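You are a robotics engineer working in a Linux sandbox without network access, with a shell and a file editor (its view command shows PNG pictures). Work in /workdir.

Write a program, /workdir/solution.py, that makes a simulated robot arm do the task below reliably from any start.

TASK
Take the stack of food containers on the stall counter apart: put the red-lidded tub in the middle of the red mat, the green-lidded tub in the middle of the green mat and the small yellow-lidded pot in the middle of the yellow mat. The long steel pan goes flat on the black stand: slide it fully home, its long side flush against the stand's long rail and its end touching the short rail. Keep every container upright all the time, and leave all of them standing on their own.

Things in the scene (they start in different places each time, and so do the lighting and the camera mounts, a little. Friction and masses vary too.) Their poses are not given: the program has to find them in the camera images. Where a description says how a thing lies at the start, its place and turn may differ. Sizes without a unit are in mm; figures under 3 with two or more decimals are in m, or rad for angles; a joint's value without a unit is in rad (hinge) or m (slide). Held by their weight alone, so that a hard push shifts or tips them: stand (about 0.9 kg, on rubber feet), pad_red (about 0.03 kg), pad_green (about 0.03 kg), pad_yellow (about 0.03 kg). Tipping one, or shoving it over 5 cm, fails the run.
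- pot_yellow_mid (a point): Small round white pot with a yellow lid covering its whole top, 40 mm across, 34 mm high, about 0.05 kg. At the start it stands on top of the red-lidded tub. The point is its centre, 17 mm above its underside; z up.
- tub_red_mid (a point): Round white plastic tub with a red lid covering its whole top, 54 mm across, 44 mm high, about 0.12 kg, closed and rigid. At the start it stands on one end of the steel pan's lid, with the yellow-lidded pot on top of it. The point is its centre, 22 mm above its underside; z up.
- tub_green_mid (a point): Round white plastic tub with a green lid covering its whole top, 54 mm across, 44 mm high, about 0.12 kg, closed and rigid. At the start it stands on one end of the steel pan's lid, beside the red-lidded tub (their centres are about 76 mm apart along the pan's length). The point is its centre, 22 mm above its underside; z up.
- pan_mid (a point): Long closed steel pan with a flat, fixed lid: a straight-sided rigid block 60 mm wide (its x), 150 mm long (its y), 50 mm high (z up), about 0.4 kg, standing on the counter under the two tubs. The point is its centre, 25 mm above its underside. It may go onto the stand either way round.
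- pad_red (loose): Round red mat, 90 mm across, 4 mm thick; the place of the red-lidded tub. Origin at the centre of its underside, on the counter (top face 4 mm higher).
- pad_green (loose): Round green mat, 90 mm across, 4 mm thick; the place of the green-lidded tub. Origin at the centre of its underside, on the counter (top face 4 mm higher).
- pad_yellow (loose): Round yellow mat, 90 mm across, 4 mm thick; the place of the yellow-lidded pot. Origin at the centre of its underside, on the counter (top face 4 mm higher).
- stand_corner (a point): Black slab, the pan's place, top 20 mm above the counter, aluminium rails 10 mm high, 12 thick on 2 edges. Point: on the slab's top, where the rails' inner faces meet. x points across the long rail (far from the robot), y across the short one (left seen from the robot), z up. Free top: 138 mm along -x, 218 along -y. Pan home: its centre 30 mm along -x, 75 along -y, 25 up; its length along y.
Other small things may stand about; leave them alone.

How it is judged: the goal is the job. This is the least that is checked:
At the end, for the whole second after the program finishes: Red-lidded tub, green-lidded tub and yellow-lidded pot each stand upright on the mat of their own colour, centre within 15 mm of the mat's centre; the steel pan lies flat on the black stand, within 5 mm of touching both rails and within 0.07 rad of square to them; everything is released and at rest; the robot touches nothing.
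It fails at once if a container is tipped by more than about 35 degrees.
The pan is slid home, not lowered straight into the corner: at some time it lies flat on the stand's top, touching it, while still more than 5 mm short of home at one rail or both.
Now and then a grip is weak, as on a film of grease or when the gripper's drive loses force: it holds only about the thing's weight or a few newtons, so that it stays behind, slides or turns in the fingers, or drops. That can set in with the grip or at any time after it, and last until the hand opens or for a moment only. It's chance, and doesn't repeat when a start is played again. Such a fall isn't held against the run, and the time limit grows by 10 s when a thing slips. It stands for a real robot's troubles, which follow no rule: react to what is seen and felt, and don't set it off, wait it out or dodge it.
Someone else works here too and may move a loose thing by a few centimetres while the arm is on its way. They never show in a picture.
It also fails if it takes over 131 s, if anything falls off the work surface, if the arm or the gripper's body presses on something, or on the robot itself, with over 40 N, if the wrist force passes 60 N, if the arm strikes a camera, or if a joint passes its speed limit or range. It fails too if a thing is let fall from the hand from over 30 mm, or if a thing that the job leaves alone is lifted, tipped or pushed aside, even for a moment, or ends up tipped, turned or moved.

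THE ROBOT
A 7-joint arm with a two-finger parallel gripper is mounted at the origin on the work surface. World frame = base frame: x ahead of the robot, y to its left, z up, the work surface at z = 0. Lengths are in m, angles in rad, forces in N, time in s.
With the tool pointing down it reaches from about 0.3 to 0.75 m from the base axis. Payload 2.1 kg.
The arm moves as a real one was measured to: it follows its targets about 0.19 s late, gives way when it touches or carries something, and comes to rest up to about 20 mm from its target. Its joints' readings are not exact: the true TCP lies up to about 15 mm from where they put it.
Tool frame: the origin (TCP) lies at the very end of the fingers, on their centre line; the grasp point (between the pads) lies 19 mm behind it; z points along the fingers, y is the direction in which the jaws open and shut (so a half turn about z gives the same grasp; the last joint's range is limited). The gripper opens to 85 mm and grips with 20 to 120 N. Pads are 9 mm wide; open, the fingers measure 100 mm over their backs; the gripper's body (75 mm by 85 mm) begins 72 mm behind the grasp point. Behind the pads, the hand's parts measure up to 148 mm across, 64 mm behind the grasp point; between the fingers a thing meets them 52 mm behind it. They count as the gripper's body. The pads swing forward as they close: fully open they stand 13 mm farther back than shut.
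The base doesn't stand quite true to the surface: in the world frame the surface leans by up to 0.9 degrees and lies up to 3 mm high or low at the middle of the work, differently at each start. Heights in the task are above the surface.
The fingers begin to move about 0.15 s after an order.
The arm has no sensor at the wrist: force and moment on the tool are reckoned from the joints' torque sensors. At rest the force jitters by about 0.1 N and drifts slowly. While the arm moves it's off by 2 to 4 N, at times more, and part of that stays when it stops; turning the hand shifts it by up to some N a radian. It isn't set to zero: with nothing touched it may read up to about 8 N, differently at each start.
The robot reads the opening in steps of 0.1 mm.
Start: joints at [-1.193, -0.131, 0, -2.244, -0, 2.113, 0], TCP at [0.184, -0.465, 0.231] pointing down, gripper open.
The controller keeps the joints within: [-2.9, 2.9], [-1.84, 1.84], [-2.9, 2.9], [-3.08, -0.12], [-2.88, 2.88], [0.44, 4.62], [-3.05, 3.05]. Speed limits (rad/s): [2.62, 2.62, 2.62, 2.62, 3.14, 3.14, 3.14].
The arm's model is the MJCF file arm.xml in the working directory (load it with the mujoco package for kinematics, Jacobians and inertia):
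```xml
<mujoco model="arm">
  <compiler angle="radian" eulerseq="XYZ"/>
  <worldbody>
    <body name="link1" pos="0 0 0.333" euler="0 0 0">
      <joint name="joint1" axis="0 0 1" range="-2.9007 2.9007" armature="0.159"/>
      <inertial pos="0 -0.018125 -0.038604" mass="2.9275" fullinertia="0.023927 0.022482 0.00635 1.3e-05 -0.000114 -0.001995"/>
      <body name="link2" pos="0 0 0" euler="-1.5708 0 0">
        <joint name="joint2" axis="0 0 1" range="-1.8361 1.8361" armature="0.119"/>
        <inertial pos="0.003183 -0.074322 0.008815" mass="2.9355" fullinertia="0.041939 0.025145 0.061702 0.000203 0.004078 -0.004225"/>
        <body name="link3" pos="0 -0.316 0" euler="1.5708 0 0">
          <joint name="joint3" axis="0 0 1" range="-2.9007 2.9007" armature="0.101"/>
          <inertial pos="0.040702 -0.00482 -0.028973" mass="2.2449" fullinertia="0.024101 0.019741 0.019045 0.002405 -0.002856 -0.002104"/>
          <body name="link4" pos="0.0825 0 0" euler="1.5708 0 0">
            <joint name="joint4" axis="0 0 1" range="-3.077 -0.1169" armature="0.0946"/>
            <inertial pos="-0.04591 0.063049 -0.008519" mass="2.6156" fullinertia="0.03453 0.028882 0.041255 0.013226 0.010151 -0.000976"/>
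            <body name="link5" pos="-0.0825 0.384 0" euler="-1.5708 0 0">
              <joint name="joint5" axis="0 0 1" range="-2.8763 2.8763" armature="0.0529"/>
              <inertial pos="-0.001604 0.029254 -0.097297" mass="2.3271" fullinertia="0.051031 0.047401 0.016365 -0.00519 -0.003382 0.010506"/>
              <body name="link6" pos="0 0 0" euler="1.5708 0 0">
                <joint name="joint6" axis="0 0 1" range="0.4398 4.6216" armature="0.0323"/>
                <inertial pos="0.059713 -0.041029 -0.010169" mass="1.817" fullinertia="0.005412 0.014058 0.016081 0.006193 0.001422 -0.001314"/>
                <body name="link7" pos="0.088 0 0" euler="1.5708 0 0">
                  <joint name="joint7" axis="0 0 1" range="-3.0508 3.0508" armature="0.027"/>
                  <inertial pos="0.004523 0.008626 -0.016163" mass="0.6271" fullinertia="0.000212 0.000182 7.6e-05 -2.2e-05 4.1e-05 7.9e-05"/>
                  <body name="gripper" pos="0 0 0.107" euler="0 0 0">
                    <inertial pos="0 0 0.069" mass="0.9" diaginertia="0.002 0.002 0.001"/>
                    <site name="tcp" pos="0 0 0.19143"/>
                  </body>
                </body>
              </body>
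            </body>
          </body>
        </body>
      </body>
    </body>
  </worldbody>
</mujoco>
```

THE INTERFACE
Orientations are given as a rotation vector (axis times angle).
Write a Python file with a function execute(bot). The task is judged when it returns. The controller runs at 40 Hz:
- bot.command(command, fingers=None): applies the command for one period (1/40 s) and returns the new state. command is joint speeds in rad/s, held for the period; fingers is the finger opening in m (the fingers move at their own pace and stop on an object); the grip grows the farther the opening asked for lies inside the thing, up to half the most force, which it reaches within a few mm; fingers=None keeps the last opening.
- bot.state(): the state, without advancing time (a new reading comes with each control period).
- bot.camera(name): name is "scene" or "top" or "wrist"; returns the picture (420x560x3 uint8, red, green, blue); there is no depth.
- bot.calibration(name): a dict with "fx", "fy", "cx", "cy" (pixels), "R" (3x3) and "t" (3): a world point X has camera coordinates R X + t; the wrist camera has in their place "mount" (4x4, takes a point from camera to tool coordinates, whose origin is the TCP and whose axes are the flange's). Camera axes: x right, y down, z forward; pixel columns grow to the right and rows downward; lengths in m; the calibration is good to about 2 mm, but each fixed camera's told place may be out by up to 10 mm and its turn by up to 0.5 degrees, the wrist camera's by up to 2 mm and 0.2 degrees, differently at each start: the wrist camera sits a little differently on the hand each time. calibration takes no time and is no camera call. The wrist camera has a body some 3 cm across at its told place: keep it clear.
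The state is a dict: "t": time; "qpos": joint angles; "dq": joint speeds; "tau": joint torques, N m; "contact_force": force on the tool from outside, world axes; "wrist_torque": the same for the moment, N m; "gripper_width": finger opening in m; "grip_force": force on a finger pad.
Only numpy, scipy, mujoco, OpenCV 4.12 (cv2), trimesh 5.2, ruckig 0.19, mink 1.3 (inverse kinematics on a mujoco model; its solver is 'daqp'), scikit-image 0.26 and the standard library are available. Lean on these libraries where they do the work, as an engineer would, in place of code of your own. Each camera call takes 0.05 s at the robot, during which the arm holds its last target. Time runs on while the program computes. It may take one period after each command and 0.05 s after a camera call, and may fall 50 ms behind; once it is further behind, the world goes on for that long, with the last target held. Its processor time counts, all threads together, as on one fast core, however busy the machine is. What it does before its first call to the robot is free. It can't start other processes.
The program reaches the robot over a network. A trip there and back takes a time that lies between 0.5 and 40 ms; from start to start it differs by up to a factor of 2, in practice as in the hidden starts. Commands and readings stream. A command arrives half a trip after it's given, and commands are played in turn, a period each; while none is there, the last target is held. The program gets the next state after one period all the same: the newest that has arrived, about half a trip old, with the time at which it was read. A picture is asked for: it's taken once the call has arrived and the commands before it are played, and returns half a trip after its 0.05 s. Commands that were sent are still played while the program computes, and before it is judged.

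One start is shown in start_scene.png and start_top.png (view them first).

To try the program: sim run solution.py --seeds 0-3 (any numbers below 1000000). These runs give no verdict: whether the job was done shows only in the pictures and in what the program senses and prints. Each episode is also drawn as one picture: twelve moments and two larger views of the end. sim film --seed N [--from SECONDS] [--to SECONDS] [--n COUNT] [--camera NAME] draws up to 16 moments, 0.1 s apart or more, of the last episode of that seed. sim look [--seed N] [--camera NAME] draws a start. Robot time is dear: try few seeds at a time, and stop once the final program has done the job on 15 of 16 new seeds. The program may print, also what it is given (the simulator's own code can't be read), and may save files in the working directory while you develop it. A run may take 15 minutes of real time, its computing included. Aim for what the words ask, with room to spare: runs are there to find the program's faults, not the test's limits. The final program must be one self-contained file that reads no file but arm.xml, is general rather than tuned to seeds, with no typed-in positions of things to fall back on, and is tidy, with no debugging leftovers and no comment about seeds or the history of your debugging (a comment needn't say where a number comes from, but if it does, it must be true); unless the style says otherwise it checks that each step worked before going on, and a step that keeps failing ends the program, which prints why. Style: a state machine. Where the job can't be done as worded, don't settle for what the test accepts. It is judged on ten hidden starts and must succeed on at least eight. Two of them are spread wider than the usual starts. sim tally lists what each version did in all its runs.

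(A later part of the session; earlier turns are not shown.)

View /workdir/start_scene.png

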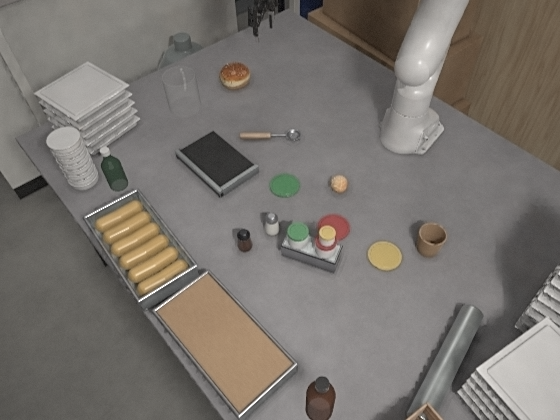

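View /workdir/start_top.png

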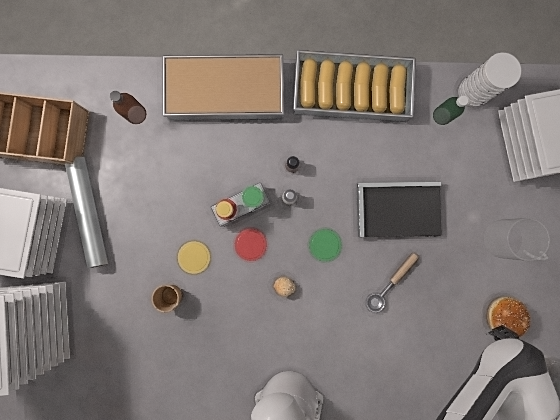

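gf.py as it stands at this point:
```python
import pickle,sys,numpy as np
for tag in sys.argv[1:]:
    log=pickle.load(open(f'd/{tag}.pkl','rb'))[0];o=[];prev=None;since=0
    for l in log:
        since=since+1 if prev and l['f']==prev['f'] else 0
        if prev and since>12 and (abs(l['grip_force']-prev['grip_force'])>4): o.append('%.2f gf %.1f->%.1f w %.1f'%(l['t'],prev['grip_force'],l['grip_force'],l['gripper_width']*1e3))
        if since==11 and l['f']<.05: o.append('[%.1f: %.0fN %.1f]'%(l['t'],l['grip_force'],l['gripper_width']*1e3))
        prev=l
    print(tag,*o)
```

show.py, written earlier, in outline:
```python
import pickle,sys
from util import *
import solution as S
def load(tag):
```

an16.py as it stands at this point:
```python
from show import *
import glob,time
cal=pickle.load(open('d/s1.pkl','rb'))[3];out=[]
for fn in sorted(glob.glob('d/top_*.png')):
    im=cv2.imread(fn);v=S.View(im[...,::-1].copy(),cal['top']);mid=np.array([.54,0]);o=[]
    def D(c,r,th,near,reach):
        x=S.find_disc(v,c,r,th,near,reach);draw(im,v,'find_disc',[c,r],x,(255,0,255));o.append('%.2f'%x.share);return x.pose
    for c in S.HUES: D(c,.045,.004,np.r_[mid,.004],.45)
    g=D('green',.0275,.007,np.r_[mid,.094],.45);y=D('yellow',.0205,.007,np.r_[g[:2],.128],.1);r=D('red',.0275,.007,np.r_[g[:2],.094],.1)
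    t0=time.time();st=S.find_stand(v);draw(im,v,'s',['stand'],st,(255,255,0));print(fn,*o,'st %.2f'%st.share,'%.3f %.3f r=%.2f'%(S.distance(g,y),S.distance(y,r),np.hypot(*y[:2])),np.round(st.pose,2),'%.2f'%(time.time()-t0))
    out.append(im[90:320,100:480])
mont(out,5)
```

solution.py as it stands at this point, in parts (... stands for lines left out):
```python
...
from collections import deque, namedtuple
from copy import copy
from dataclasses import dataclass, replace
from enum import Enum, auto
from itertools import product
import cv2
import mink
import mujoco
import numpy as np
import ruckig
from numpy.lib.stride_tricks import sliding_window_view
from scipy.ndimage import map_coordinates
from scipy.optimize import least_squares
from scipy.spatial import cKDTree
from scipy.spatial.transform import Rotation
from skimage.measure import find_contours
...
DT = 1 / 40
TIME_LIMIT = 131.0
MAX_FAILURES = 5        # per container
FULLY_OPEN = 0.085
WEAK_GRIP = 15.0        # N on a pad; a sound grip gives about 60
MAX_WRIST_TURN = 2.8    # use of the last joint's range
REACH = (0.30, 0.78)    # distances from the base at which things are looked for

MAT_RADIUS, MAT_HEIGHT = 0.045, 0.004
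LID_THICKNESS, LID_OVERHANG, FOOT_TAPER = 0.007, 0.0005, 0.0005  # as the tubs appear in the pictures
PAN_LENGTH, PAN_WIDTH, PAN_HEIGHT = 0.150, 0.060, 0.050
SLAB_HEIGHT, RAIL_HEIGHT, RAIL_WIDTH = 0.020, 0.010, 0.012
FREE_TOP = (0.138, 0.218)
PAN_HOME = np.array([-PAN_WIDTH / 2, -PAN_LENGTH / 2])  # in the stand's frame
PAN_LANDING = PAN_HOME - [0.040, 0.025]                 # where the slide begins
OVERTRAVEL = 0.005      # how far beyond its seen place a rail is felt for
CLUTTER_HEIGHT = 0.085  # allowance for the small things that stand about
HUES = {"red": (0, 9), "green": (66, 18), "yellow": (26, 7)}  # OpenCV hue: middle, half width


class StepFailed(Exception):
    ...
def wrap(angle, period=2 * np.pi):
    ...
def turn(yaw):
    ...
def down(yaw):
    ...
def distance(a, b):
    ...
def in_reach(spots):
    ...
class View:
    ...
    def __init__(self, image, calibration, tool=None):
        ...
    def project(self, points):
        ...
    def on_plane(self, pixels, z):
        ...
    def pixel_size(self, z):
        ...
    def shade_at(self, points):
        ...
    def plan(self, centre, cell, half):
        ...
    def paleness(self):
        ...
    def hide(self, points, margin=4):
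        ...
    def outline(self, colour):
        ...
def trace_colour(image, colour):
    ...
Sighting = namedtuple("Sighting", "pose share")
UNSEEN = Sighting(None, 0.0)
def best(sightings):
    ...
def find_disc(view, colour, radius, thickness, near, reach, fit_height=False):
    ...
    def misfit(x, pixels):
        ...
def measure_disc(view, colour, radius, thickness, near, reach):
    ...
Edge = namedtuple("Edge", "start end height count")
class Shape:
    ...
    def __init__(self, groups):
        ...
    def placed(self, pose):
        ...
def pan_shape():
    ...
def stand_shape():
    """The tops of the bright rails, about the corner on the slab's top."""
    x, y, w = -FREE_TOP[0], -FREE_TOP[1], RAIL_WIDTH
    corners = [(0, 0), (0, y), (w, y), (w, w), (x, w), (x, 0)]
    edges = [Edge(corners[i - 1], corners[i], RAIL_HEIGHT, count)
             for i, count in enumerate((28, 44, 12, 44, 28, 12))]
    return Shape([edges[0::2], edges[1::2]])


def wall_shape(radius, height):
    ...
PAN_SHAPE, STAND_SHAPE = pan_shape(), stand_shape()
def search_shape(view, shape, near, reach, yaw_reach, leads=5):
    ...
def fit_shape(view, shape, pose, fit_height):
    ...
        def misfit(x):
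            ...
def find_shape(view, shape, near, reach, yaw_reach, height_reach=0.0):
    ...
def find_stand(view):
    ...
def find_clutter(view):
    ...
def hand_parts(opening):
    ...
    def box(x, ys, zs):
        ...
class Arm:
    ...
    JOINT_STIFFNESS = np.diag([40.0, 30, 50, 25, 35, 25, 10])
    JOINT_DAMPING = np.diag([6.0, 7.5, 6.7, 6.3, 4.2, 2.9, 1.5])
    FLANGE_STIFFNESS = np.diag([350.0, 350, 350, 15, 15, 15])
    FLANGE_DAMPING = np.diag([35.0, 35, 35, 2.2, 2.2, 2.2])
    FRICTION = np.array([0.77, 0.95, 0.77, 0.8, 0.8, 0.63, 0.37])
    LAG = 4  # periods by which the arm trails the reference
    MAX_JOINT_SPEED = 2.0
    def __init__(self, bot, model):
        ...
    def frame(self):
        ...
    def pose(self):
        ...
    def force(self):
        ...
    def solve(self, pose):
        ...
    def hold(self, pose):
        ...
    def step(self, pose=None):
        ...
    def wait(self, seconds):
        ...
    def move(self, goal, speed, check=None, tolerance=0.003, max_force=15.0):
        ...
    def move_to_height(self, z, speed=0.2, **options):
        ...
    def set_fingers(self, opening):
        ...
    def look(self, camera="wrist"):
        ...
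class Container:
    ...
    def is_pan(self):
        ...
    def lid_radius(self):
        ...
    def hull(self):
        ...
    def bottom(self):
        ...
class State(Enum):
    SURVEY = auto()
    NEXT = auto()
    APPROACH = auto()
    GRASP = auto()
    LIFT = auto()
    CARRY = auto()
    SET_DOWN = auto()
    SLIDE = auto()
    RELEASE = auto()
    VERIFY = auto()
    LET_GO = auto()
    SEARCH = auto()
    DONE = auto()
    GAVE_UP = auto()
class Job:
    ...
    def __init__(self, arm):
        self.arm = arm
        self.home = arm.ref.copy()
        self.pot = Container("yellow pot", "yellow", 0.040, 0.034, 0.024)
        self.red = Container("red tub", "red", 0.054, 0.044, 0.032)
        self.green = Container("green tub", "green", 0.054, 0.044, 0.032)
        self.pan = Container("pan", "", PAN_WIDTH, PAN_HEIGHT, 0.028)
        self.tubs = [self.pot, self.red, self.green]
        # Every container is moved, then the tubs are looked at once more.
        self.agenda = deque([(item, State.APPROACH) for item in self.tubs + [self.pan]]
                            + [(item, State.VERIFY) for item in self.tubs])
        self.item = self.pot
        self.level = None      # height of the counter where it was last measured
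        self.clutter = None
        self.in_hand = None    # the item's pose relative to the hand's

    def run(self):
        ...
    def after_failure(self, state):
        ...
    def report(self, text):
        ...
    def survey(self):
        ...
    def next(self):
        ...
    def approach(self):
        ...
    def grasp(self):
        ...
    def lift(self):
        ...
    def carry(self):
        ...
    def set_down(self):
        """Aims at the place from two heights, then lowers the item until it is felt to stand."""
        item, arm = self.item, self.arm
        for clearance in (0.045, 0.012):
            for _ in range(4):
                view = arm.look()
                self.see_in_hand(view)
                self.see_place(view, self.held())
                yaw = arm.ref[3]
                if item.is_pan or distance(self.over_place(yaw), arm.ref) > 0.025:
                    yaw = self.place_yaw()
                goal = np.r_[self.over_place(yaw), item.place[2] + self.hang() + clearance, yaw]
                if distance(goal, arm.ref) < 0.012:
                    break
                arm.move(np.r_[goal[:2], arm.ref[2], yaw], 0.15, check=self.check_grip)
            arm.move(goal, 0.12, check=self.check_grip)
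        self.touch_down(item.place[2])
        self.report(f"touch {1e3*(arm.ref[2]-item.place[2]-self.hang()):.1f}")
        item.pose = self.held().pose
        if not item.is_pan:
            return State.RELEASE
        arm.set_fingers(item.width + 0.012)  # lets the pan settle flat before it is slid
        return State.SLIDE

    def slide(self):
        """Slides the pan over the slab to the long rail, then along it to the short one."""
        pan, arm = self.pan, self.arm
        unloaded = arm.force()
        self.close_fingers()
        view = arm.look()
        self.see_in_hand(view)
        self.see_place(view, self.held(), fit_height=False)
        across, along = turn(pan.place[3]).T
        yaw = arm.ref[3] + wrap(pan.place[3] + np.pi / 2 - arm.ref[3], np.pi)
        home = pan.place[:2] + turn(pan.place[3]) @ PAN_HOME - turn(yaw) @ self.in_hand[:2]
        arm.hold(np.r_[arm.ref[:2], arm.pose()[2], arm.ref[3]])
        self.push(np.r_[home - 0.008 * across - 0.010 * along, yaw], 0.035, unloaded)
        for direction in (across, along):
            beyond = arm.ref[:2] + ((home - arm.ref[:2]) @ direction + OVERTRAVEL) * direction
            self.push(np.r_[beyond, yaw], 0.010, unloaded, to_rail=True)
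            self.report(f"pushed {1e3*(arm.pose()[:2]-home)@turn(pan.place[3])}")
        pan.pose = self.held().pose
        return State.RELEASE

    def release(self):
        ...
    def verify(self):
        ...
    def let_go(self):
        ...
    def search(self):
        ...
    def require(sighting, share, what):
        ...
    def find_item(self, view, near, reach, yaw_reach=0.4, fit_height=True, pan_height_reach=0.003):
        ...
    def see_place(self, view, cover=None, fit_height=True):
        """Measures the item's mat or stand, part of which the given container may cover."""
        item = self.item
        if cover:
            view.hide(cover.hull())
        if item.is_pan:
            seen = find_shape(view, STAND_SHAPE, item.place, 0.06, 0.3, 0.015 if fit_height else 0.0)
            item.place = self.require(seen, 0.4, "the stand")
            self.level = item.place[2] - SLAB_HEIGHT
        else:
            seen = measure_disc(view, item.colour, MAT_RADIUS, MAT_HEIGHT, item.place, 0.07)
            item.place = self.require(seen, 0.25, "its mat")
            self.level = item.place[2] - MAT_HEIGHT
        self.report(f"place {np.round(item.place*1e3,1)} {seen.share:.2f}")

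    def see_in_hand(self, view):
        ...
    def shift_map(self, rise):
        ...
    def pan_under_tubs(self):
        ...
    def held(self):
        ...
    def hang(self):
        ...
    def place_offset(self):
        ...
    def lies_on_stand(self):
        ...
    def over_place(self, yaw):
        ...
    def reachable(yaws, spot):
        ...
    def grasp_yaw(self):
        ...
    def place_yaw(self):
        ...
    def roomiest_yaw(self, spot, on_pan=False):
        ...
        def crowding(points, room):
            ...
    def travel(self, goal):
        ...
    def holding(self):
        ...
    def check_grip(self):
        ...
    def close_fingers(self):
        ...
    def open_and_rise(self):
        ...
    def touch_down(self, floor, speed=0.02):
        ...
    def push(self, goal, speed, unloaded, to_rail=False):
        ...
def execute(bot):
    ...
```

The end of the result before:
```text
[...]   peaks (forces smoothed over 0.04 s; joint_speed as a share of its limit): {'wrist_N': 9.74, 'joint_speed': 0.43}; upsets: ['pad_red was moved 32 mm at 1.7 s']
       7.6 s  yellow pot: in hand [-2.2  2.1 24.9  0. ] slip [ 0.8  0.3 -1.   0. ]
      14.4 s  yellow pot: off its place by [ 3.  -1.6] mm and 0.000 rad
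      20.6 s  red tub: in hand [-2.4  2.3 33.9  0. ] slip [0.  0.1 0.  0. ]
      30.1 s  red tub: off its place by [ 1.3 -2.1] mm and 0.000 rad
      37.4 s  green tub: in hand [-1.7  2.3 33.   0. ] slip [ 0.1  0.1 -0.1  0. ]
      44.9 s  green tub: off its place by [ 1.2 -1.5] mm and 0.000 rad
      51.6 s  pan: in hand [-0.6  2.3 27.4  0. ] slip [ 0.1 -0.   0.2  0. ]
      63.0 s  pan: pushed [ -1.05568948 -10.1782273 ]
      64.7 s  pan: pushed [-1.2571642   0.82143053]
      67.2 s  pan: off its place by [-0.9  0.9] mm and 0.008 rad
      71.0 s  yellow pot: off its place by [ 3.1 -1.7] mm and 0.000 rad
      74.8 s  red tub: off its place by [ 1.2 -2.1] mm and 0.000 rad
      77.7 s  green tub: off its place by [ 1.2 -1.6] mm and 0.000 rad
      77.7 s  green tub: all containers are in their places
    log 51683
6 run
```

```bash
cd /workdir; python gf.py 17714 59344 82199 65253 30754 51683; python show.py 82199 i 55 90; sim tally | tail
```

View /workdir/m.png

```text
17714 [6.2: 60N 37.4] [19.5: 63N 51.8] [32.4: 63N 51.8] [46.3: 68N 57.5] [55.1: 65N 57.3]
59344 [6.0: 61N 37.3] [20.2: 63N 51.7] [35.0: 63N 51.8] [48.2: 67N 57.6] [57.2: 67N 57.4]
82199 [5.6: 62N 37.1] [18.8: 63N 51.8] [32.7: 63N 51.9] [47.7: 68N 57.4] [57.9: 65N 57.2] [70.8: 65N 57.5] [83.1: 65N 57.5]
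65253 [6.3: 61N 37.3] [19.5: 63N 51.8] [33.3: 62N 51.8] 33.36 gf 62.5->49.4 w 52.3 [49.4: 67N 57.8] [58.4: 66N 57.4]
30754 [5.5: 21N 38.8] 5.59 gf 20.8->15.9 w 39.2 12.70 gf 15.4->57.0 w 37.6 [20.3: 63N 51.7] [34.8: 63N 51.7] [49.1: 67N 57.5] [59.9: 67N 57.3]
51683 [6.6: 61N 37.3] 8.73 gf 61.3->31.9 w 38.5 8.76 gf 31.9->16.4 w 39.2 8.78 gf 16.4->4.8 w 39.7 8.91 gf 3.3->66.5 w 36.5 [19.7: 63N 51.8] [36.4: 63N 51.7] [50.6: 68N 57.5] [60.2: 65N 57.3]
version 1, probe0.py: 1 runs, on seeds 0; peak wrist force 0 N, highest fall 0 mm, largest shift of a thing to be left alone 0 mm
version 2, probe1.py: 1 runs, on seeds 0; peak wrist force 13 N, highest fall 0 mm, largest shift of a thing to be left alone 0 mm
version 3, dev.py: 1 runs, on seeds 0; peak wrist force 7 N, highest fall 0 mm, largest shift of a thing to be left alone 0 mm
version 4, dev.py: 2 runs, on seeds 0-1; peak wrist force 11 N, highest fall 1 mm, largest shift of a thing to be left alone 0 mm
version 5, dev.py: 3 runs, on seeds 0,2-3; peak wrist force 12 N, highest fall 0 mm, largest shift of a thing to be left alone 0 mm
version 6, dev.py: 2 runs, on seeds 3-4; peak wrist force 13 N, highest fall 0 mm, largest shift of a thing to be left alone 0 mm
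version 7, dev.py: 4 runs, on seeds 4-7; peak wrist force 15 N, highest fall 0 mm, largest shift of a thing to be left alone 0 mm
version 8, dev.py: 6 runs, on seeds 103,107-108,112,120,125; peak wrist force 13 N, highest fall 0 mm, largest shift of a thing to be left alone 0 mm
The program as it stands hasn't run.
```

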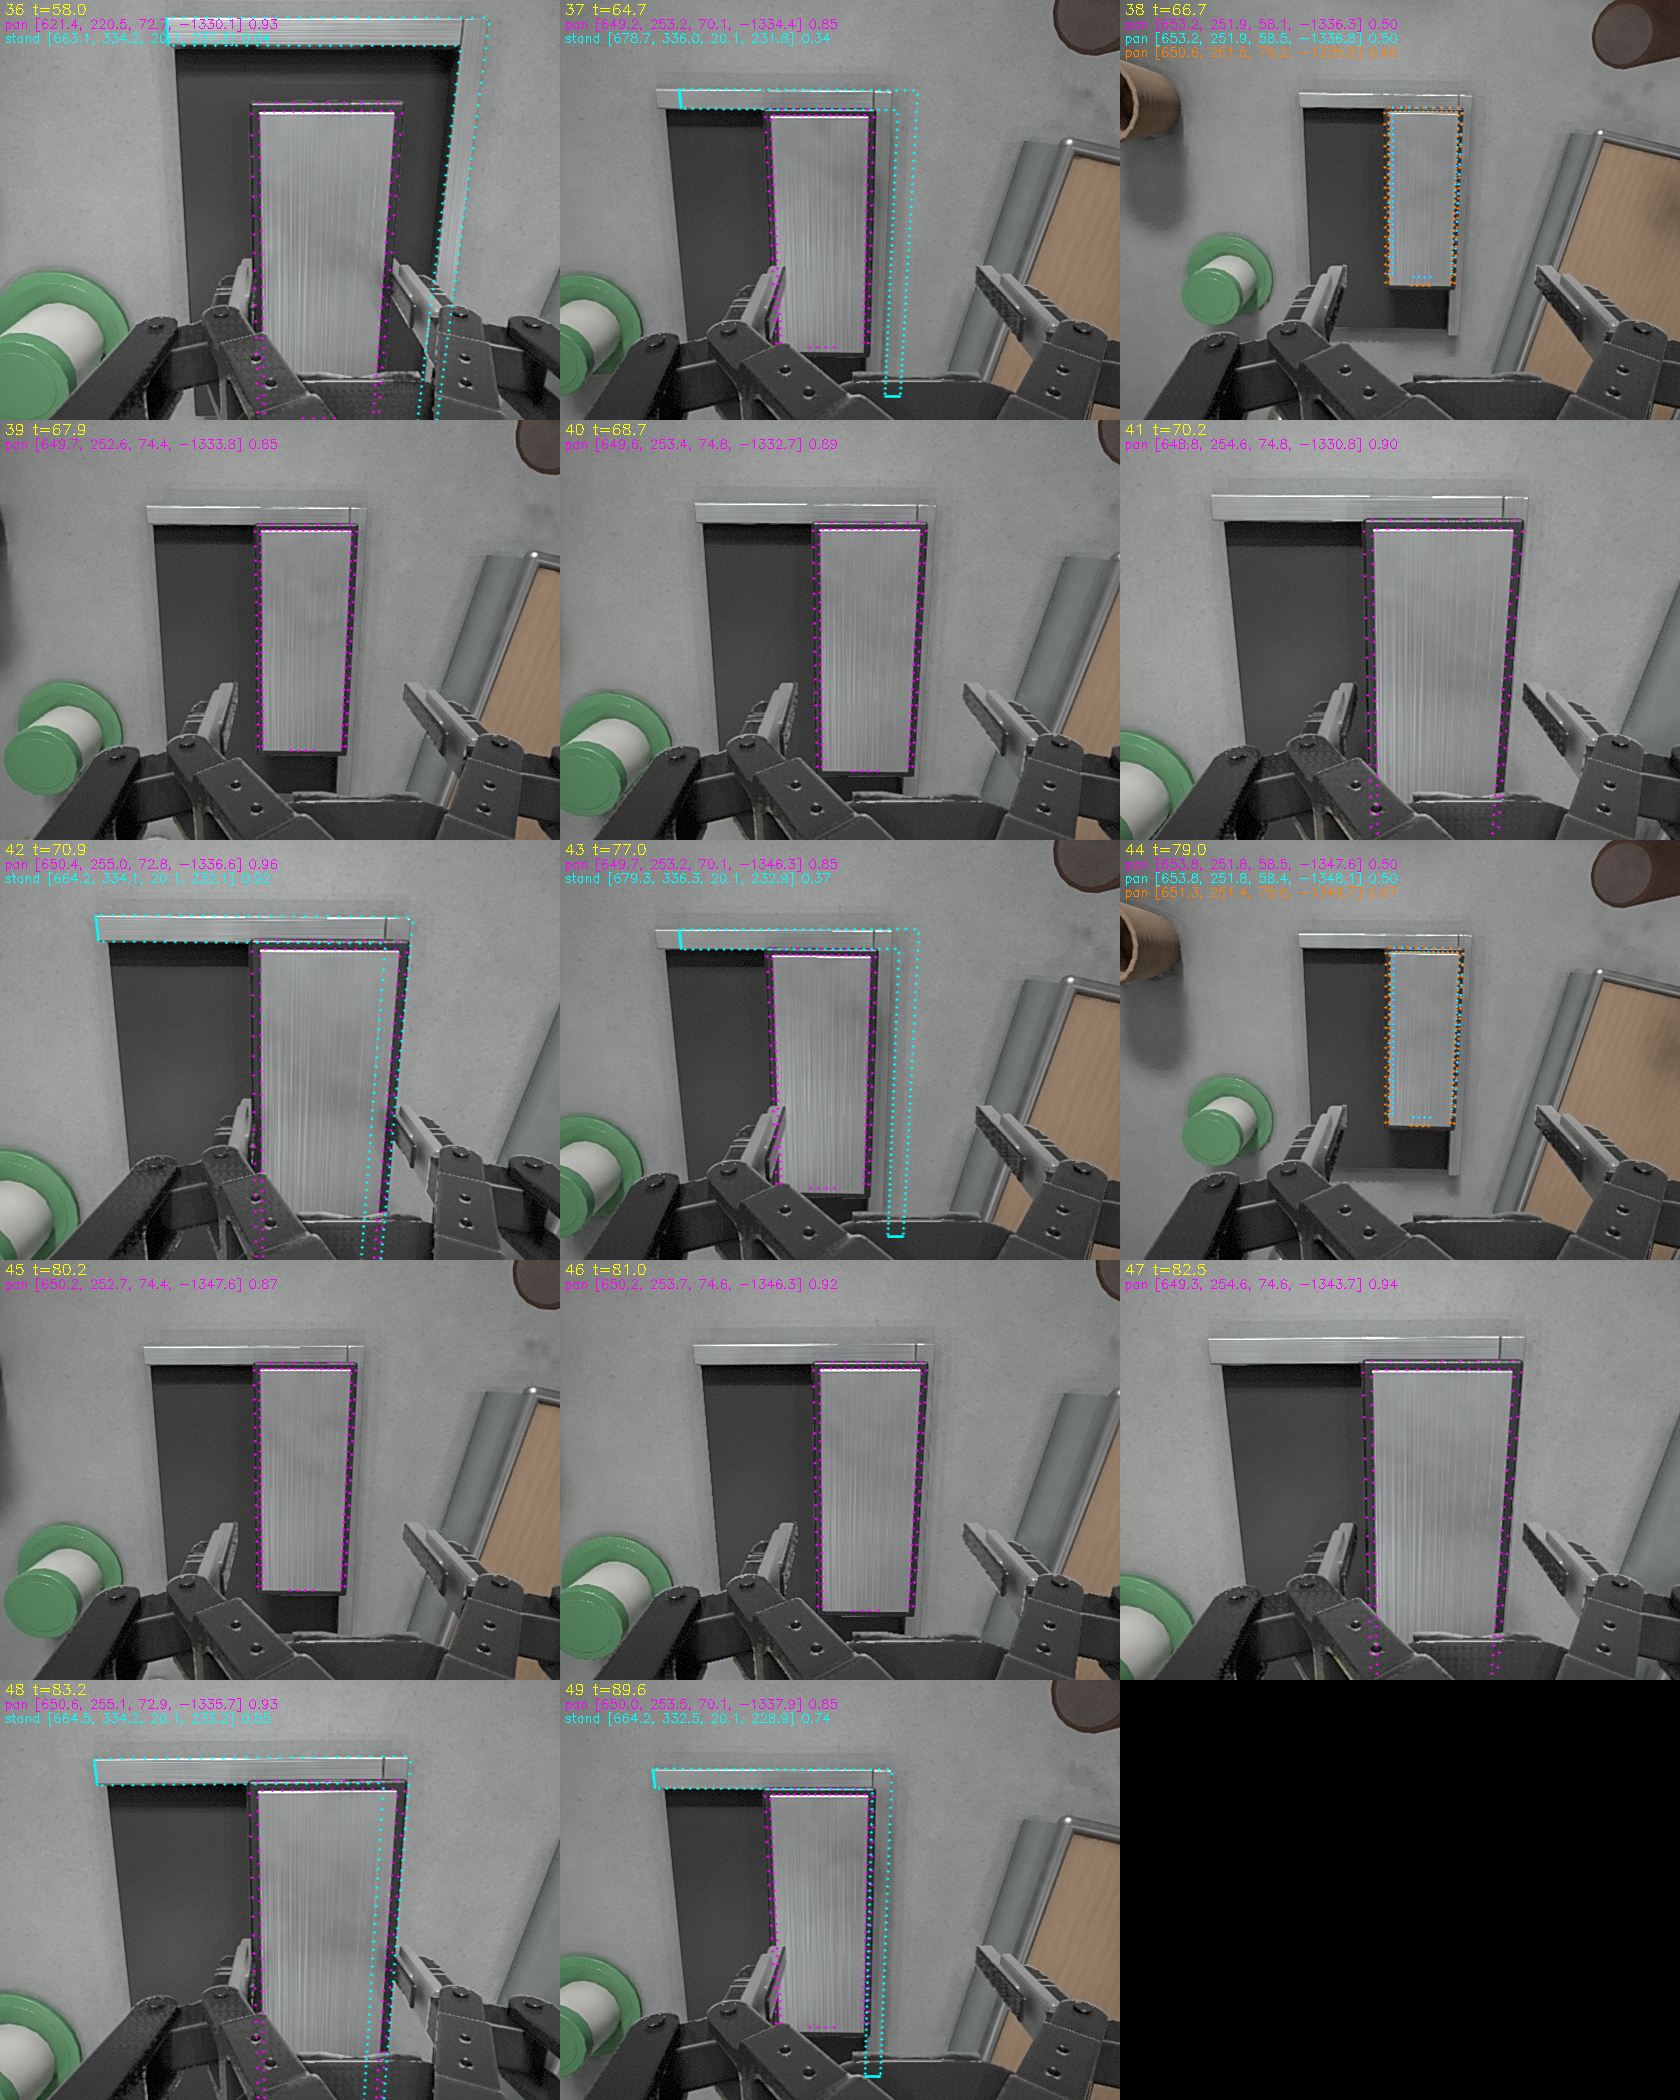

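```bash
cd /workdir; python - <<'E'
s=open('solution.py').read()
def rep(a,b):
    global s
    assert s.count(a)==1,a
    s=s.replace(a,b)
rep('''"""The tops of the bright rails, about the corner on the slab's top."""''','''"""The tops of the bright rails and the dark slab's near edge, about the stand's corner."""''')
rep('''    return Shape([edges[0::2], edges[1::2]])''','''    return Shape([edges[0::2], edges[1::2] + [Edge((x, y), (x, 0), 0.0, 24)]])''')
rep("[0.040, 0.025] ","[0.050, 0.025] ")
rep('''            seen = find_shape(view, STAND_SHAPE, item.place, 0.06, 0.3, 0.015 if fit_height else 0.0)
''','''            height_reach = 0.015 * fit_height
            seen = find_shape(view, STAND_SHAPE, item.place, 0.006, 0.03, height_reach)
            if seen.share < 0.6:
                seen = best([seen, find_shape(view, STAND_SHAPE, item.place, 0.06, 0.3, height_reach)])
''')
rep('seen, 0.4, "the stand")','seen, 0.35, "the stand")')
rep('''        self.see_in_hand(view)
        self.see_place(view, self.held(), fit_height=False)''','''        self.see_in_hand(view)
        pan.place[2] = self.held().bottom
        self.see_place(view, self.held(), fit_height=False)''')
open('solution.py','w').write(s)
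E
cat > an17.py <<'E'
from show import *
np.set_printoptions(precision=1,suppress=True)
for tag in sys.argv[1:]:
    log,pics,fits,cal,views=load(tag);print(tag,S.find_stand(views[0]))
    for k,f in enumerate(fits):
        if f[0]>0 and isinstance(f[2][0],str) and f[2][0]=='stand':
            pan=max([g[4] for g in fits if g[0]==f[0] and g[2][0]=='pan'],key=lambda g:g[1])[0];v=views[f[0]];v.hide(S.Container('p','',.06,.05,.03,pan).hull())
            near=f[2][1].copy();hr=f[2][4]
            if not hr: near[2]=pan[2]-.05 if pics[f[0]][2]['gripper_width']<.062 else near[2]
            a=S.find_shape(v,S.STAND_SHAPE,near,.006,.03,hr);b=S.find_shape(v,S.STAND_SHAPE,near,.06,.3,hr)
            print('  ',f[0],*['%s %.2f'%(None if x[0] is None else x[0]*1e3,x[1]) for x in (f[4],a,b)])
E
OMP_NUM_THREADS=1 python an17.py 82199 17714 30754 51683;  OMP_NUM_THREADS=1 python an16.py | awk '{print $9}' | sort | head -3
cat > inject.py <<'E'
# development only: lets each container fall once in mid-carry
_cmd=_Rec.command
def _command(s,v,f=None):
    fr=_sys._getframe(1); a=fr.f_locals.get('self'); job=None; st=None
    while fr:
        if isinstance(fr.f_locals.get('self'),Job) and fr.f_code.co_name in('carry','lift','set_down'): job=fr.f_locals['self']; st=fr.f_code.co_name
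        fr=fr.f_back
    d=s.__dict__.setdefault('inj',{})
    if job and st==WHEN and job.item.name in WHO and job.item.name not in d and TRIG(job):
        d[job.item.name]=1; s.left=8; s.w=job.item.width+.002; print('INJECT',job.item.name,round(a.state['t'],1))
    if getattr(s,'left',0)>0: s.left-=1; f=s.w
    st=s.bot.command(v,f); s.log.append(dict(st,ref=a.ref.copy(),f=f,I=a.integral.copy())); return st
_Rec.command=_command
WHO=['yellow pot','red tub','green tub','pan']; WHEN='carry'
TRIG=lambda j: distance(j.arm.ref,j.item.pose)>0.35*distance(j.item.pose,j.item.place)
E
cat solution.py wrap_tail.py inject.py > devi.py; sim run devi.py --seeds 109,111 > o;  grep -vE ' place \[|touch|printed|pushed|in hand' o
```

```text
82199 Sighting(pose=array([0.7, 0.4, 0. , 0.2]), share=np.float64(0.9516129032258065))
   33 [667.1 334.4  10.1 237. ] 0.74 [658.7 354.2  20.1 232.8] 0.50 [663.9 332.7  19.6 233.3] 1.00
   34 [663.7 333.2  18.6 235.3] 1.00 [663.7 332.8  19.3 231. ] 1.00 [663.7 332.8  19.3 231. ] 0.98
   35 [664.3 333.8  20.1 238.2] 0.97 [664.3 333.4  20.9 234.7] 0.92 [664.3 333.4  20.9 234.6] 0.94
   36 [663.1 334.2  20.1 237.3] 0.84 [663.  333.3  22.7 231.6] 0.48 [663.2 333.3  22.7 230.5] 0.57
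   37 [678.7 336.   20.1 231.8] 0.34 [663.9 332.   20.1 226.6] 0.91 [663.8 332.   20.1 226.7] 0.89
   42 [664.2 334.1  20.1 232.1] 0.92 [665.4 334.   22.8 228.2] 0.96 [665.4 334.   22.8 228.2] 0.96
   43 [679.3 336.3  20.1 232.9] 0.37 [664.2 332.2  20.1 225.7] 0.85 [664.2 332.2  20.1 225.6] 0.85
   48 [664.5 334.2  20.1 233.2] 0.85 [665.8 334.   22.9 228.9] 0.95 [665.8 334.   22.9 228.7] 0.95
   49 [664.2 332.5  20.1 228.9] 0.74 [664.6 332.5  20.1 226.9] 0.87 [664.6 332.4  20.1 226.7] 0.87
17714 Sighting(pose=array([ 0.7, -0.1,  0. , -0.2]), share=np.float64(0.9919354838709677))
   30 [ 668.1 -121.5   22.2 -203.1] 0.98 [ 668.1 -121.6   22.2 -204.4] 0.98 [ 668.1 -121.6   22.4 -204.6] 0.98
   31 [ 668.6 -120.8   22.5 -203.1] 0.98 [ 668.6 -121.    22.7 -204.8] 0.98 [ 668.6 -121.    22.7 -204.7] 0.98
   32 [ 668.6 -119.6   22.5 -200.5] 0.93 [ 668.5 -120.2   23.8 -205.5] 0.84 [ 668.5 -120.2   23.8 -205.6] 0.85
   33 [ 668.  -121.5   22.5 -208.9] 1.00 [ 668.1 -121.6   22.5 -209.6] 1.00 [ 668.  -121.6   22.5 -209.6] 1.00
30754 Sighting(pose=array([0.5, 0.4, 0. , 0.2]), share=np.float64(0.8548387096774194))
   33 [543.7 426.9  20.4 220.3] 1.00 [535.1 446.6  31.  219.1] 0.68 [543.7 426.8  20.5 220. ] 0.88
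   34 [543.2 427.2  20.1 219.4] 0.98 [543.2 427.1  20.5 218.2] 0.82 [543.2 427.1  20.5 218.2] 0.82
   35 [543.4 427.8  20.7 221.5] 0.99 [543.4 427.7  21.  220.4] 0.91 [543.4 427.7  21.  220.5] 0.91
   36 [542.3 428.3  20.7 222. ] 0.98 [541.5 427.8  22.5 222. ] 0.78 [541.5 427.8  22.5 222. ] 0.80
   37 [541.9 426.3  20.7 219.9] 0.77 [542.  426.3  20.7 220.1] 0.67 [542.  426.3  20.7 220.4] 0.68
51683 Sighting(pose=array([ 0.7, -0.1,  0. ,  0.1]), share=np.float64(0.9758064516129032))
   32 [ 672.4 -103.8   21.4  133.1] 0.98 [ 672.2 -104.    22.1  131.1] 1.00 [ 672.2 -104.    22.1  131.2] 1.00
   33 [ 672.5 -102.7   21.9  134.2] 0.99 [ 672.4 -103.    22.5  131.7] 0.99 [ 672.4 -103.    22.5  131.8] 0.99
   34 [ 672.5 -101.5   21.9  137.1] 0.98 [ 671.3 -102.2   24.7  137. ] 0.70 [ 671.3 -102.2   24.7  137. ] 0.68
   35 [ 671.3 -103.6   21.9  130.4] 1.00 [ 671.3 -103.7   21.9  129.8] 1.00 [ 671.3 -103.7   21.9  129.8] 1.00
0.78
0.81
0.81
seed 109: ran (36.79 s, 0.93 s of it while the program computed)
  peaks (forces smoothed over 0.04 s; joint_speed as a share of its limit): {'wrist_N': 3.61, 'joint_speed': 0.54}
    INJECT yellow pot 8.4
       8.8 s  yellow pot: CARRY failed: it has left the fingers
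      13.8 s  yellow pot: SEARCH failed: cannot see it standing upright
      19.1 s  yellow pot: SEARCH failed: cannot see it standing upright
      24.4 s  yellow pot: SEARCH failed: cannot see it standing upright
      29.6 s  yellow pot: SEARCH failed: cannot see it standing upright
      34.9 s  yellow pot: SEARCH failed: cannot see it standing upright
      35.5 s  yellow pot: giving up
    log 23263
seed 111: ran (38.2 s, 0.74 s of it while the program computed)
  peaks (forces smoothed over 0.04 s; joint_speed as a share of its limit): {'wrist_N': 9.47, 'joint_speed': 0.39}
       6.5 s  yellow pot: LIFT failed: the grip is weak
    INJECT yellow pot 15.7
      16.1 s  yellow pot: CARRY failed: it has left the fingers
      20.9 s  yellow pot: SEARCH failed: cannot see it standing upright
      26.1 s  yellow pot: SEARCH failed: cannot see it standing upright
      31.2 s  yellow pot: SEARCH failed: cannot see it standing upright
      36.3 s  yellow pot: SEARCH failed: cannot see it standing upright
      36.9 s  yellow pot: giving up
    log 67029
seed 109 drawn, picture: /workdir/pics/film_22_109.png
seed 111 drawn, picture: /workdir/pics/film_22_111.png
2 run
```

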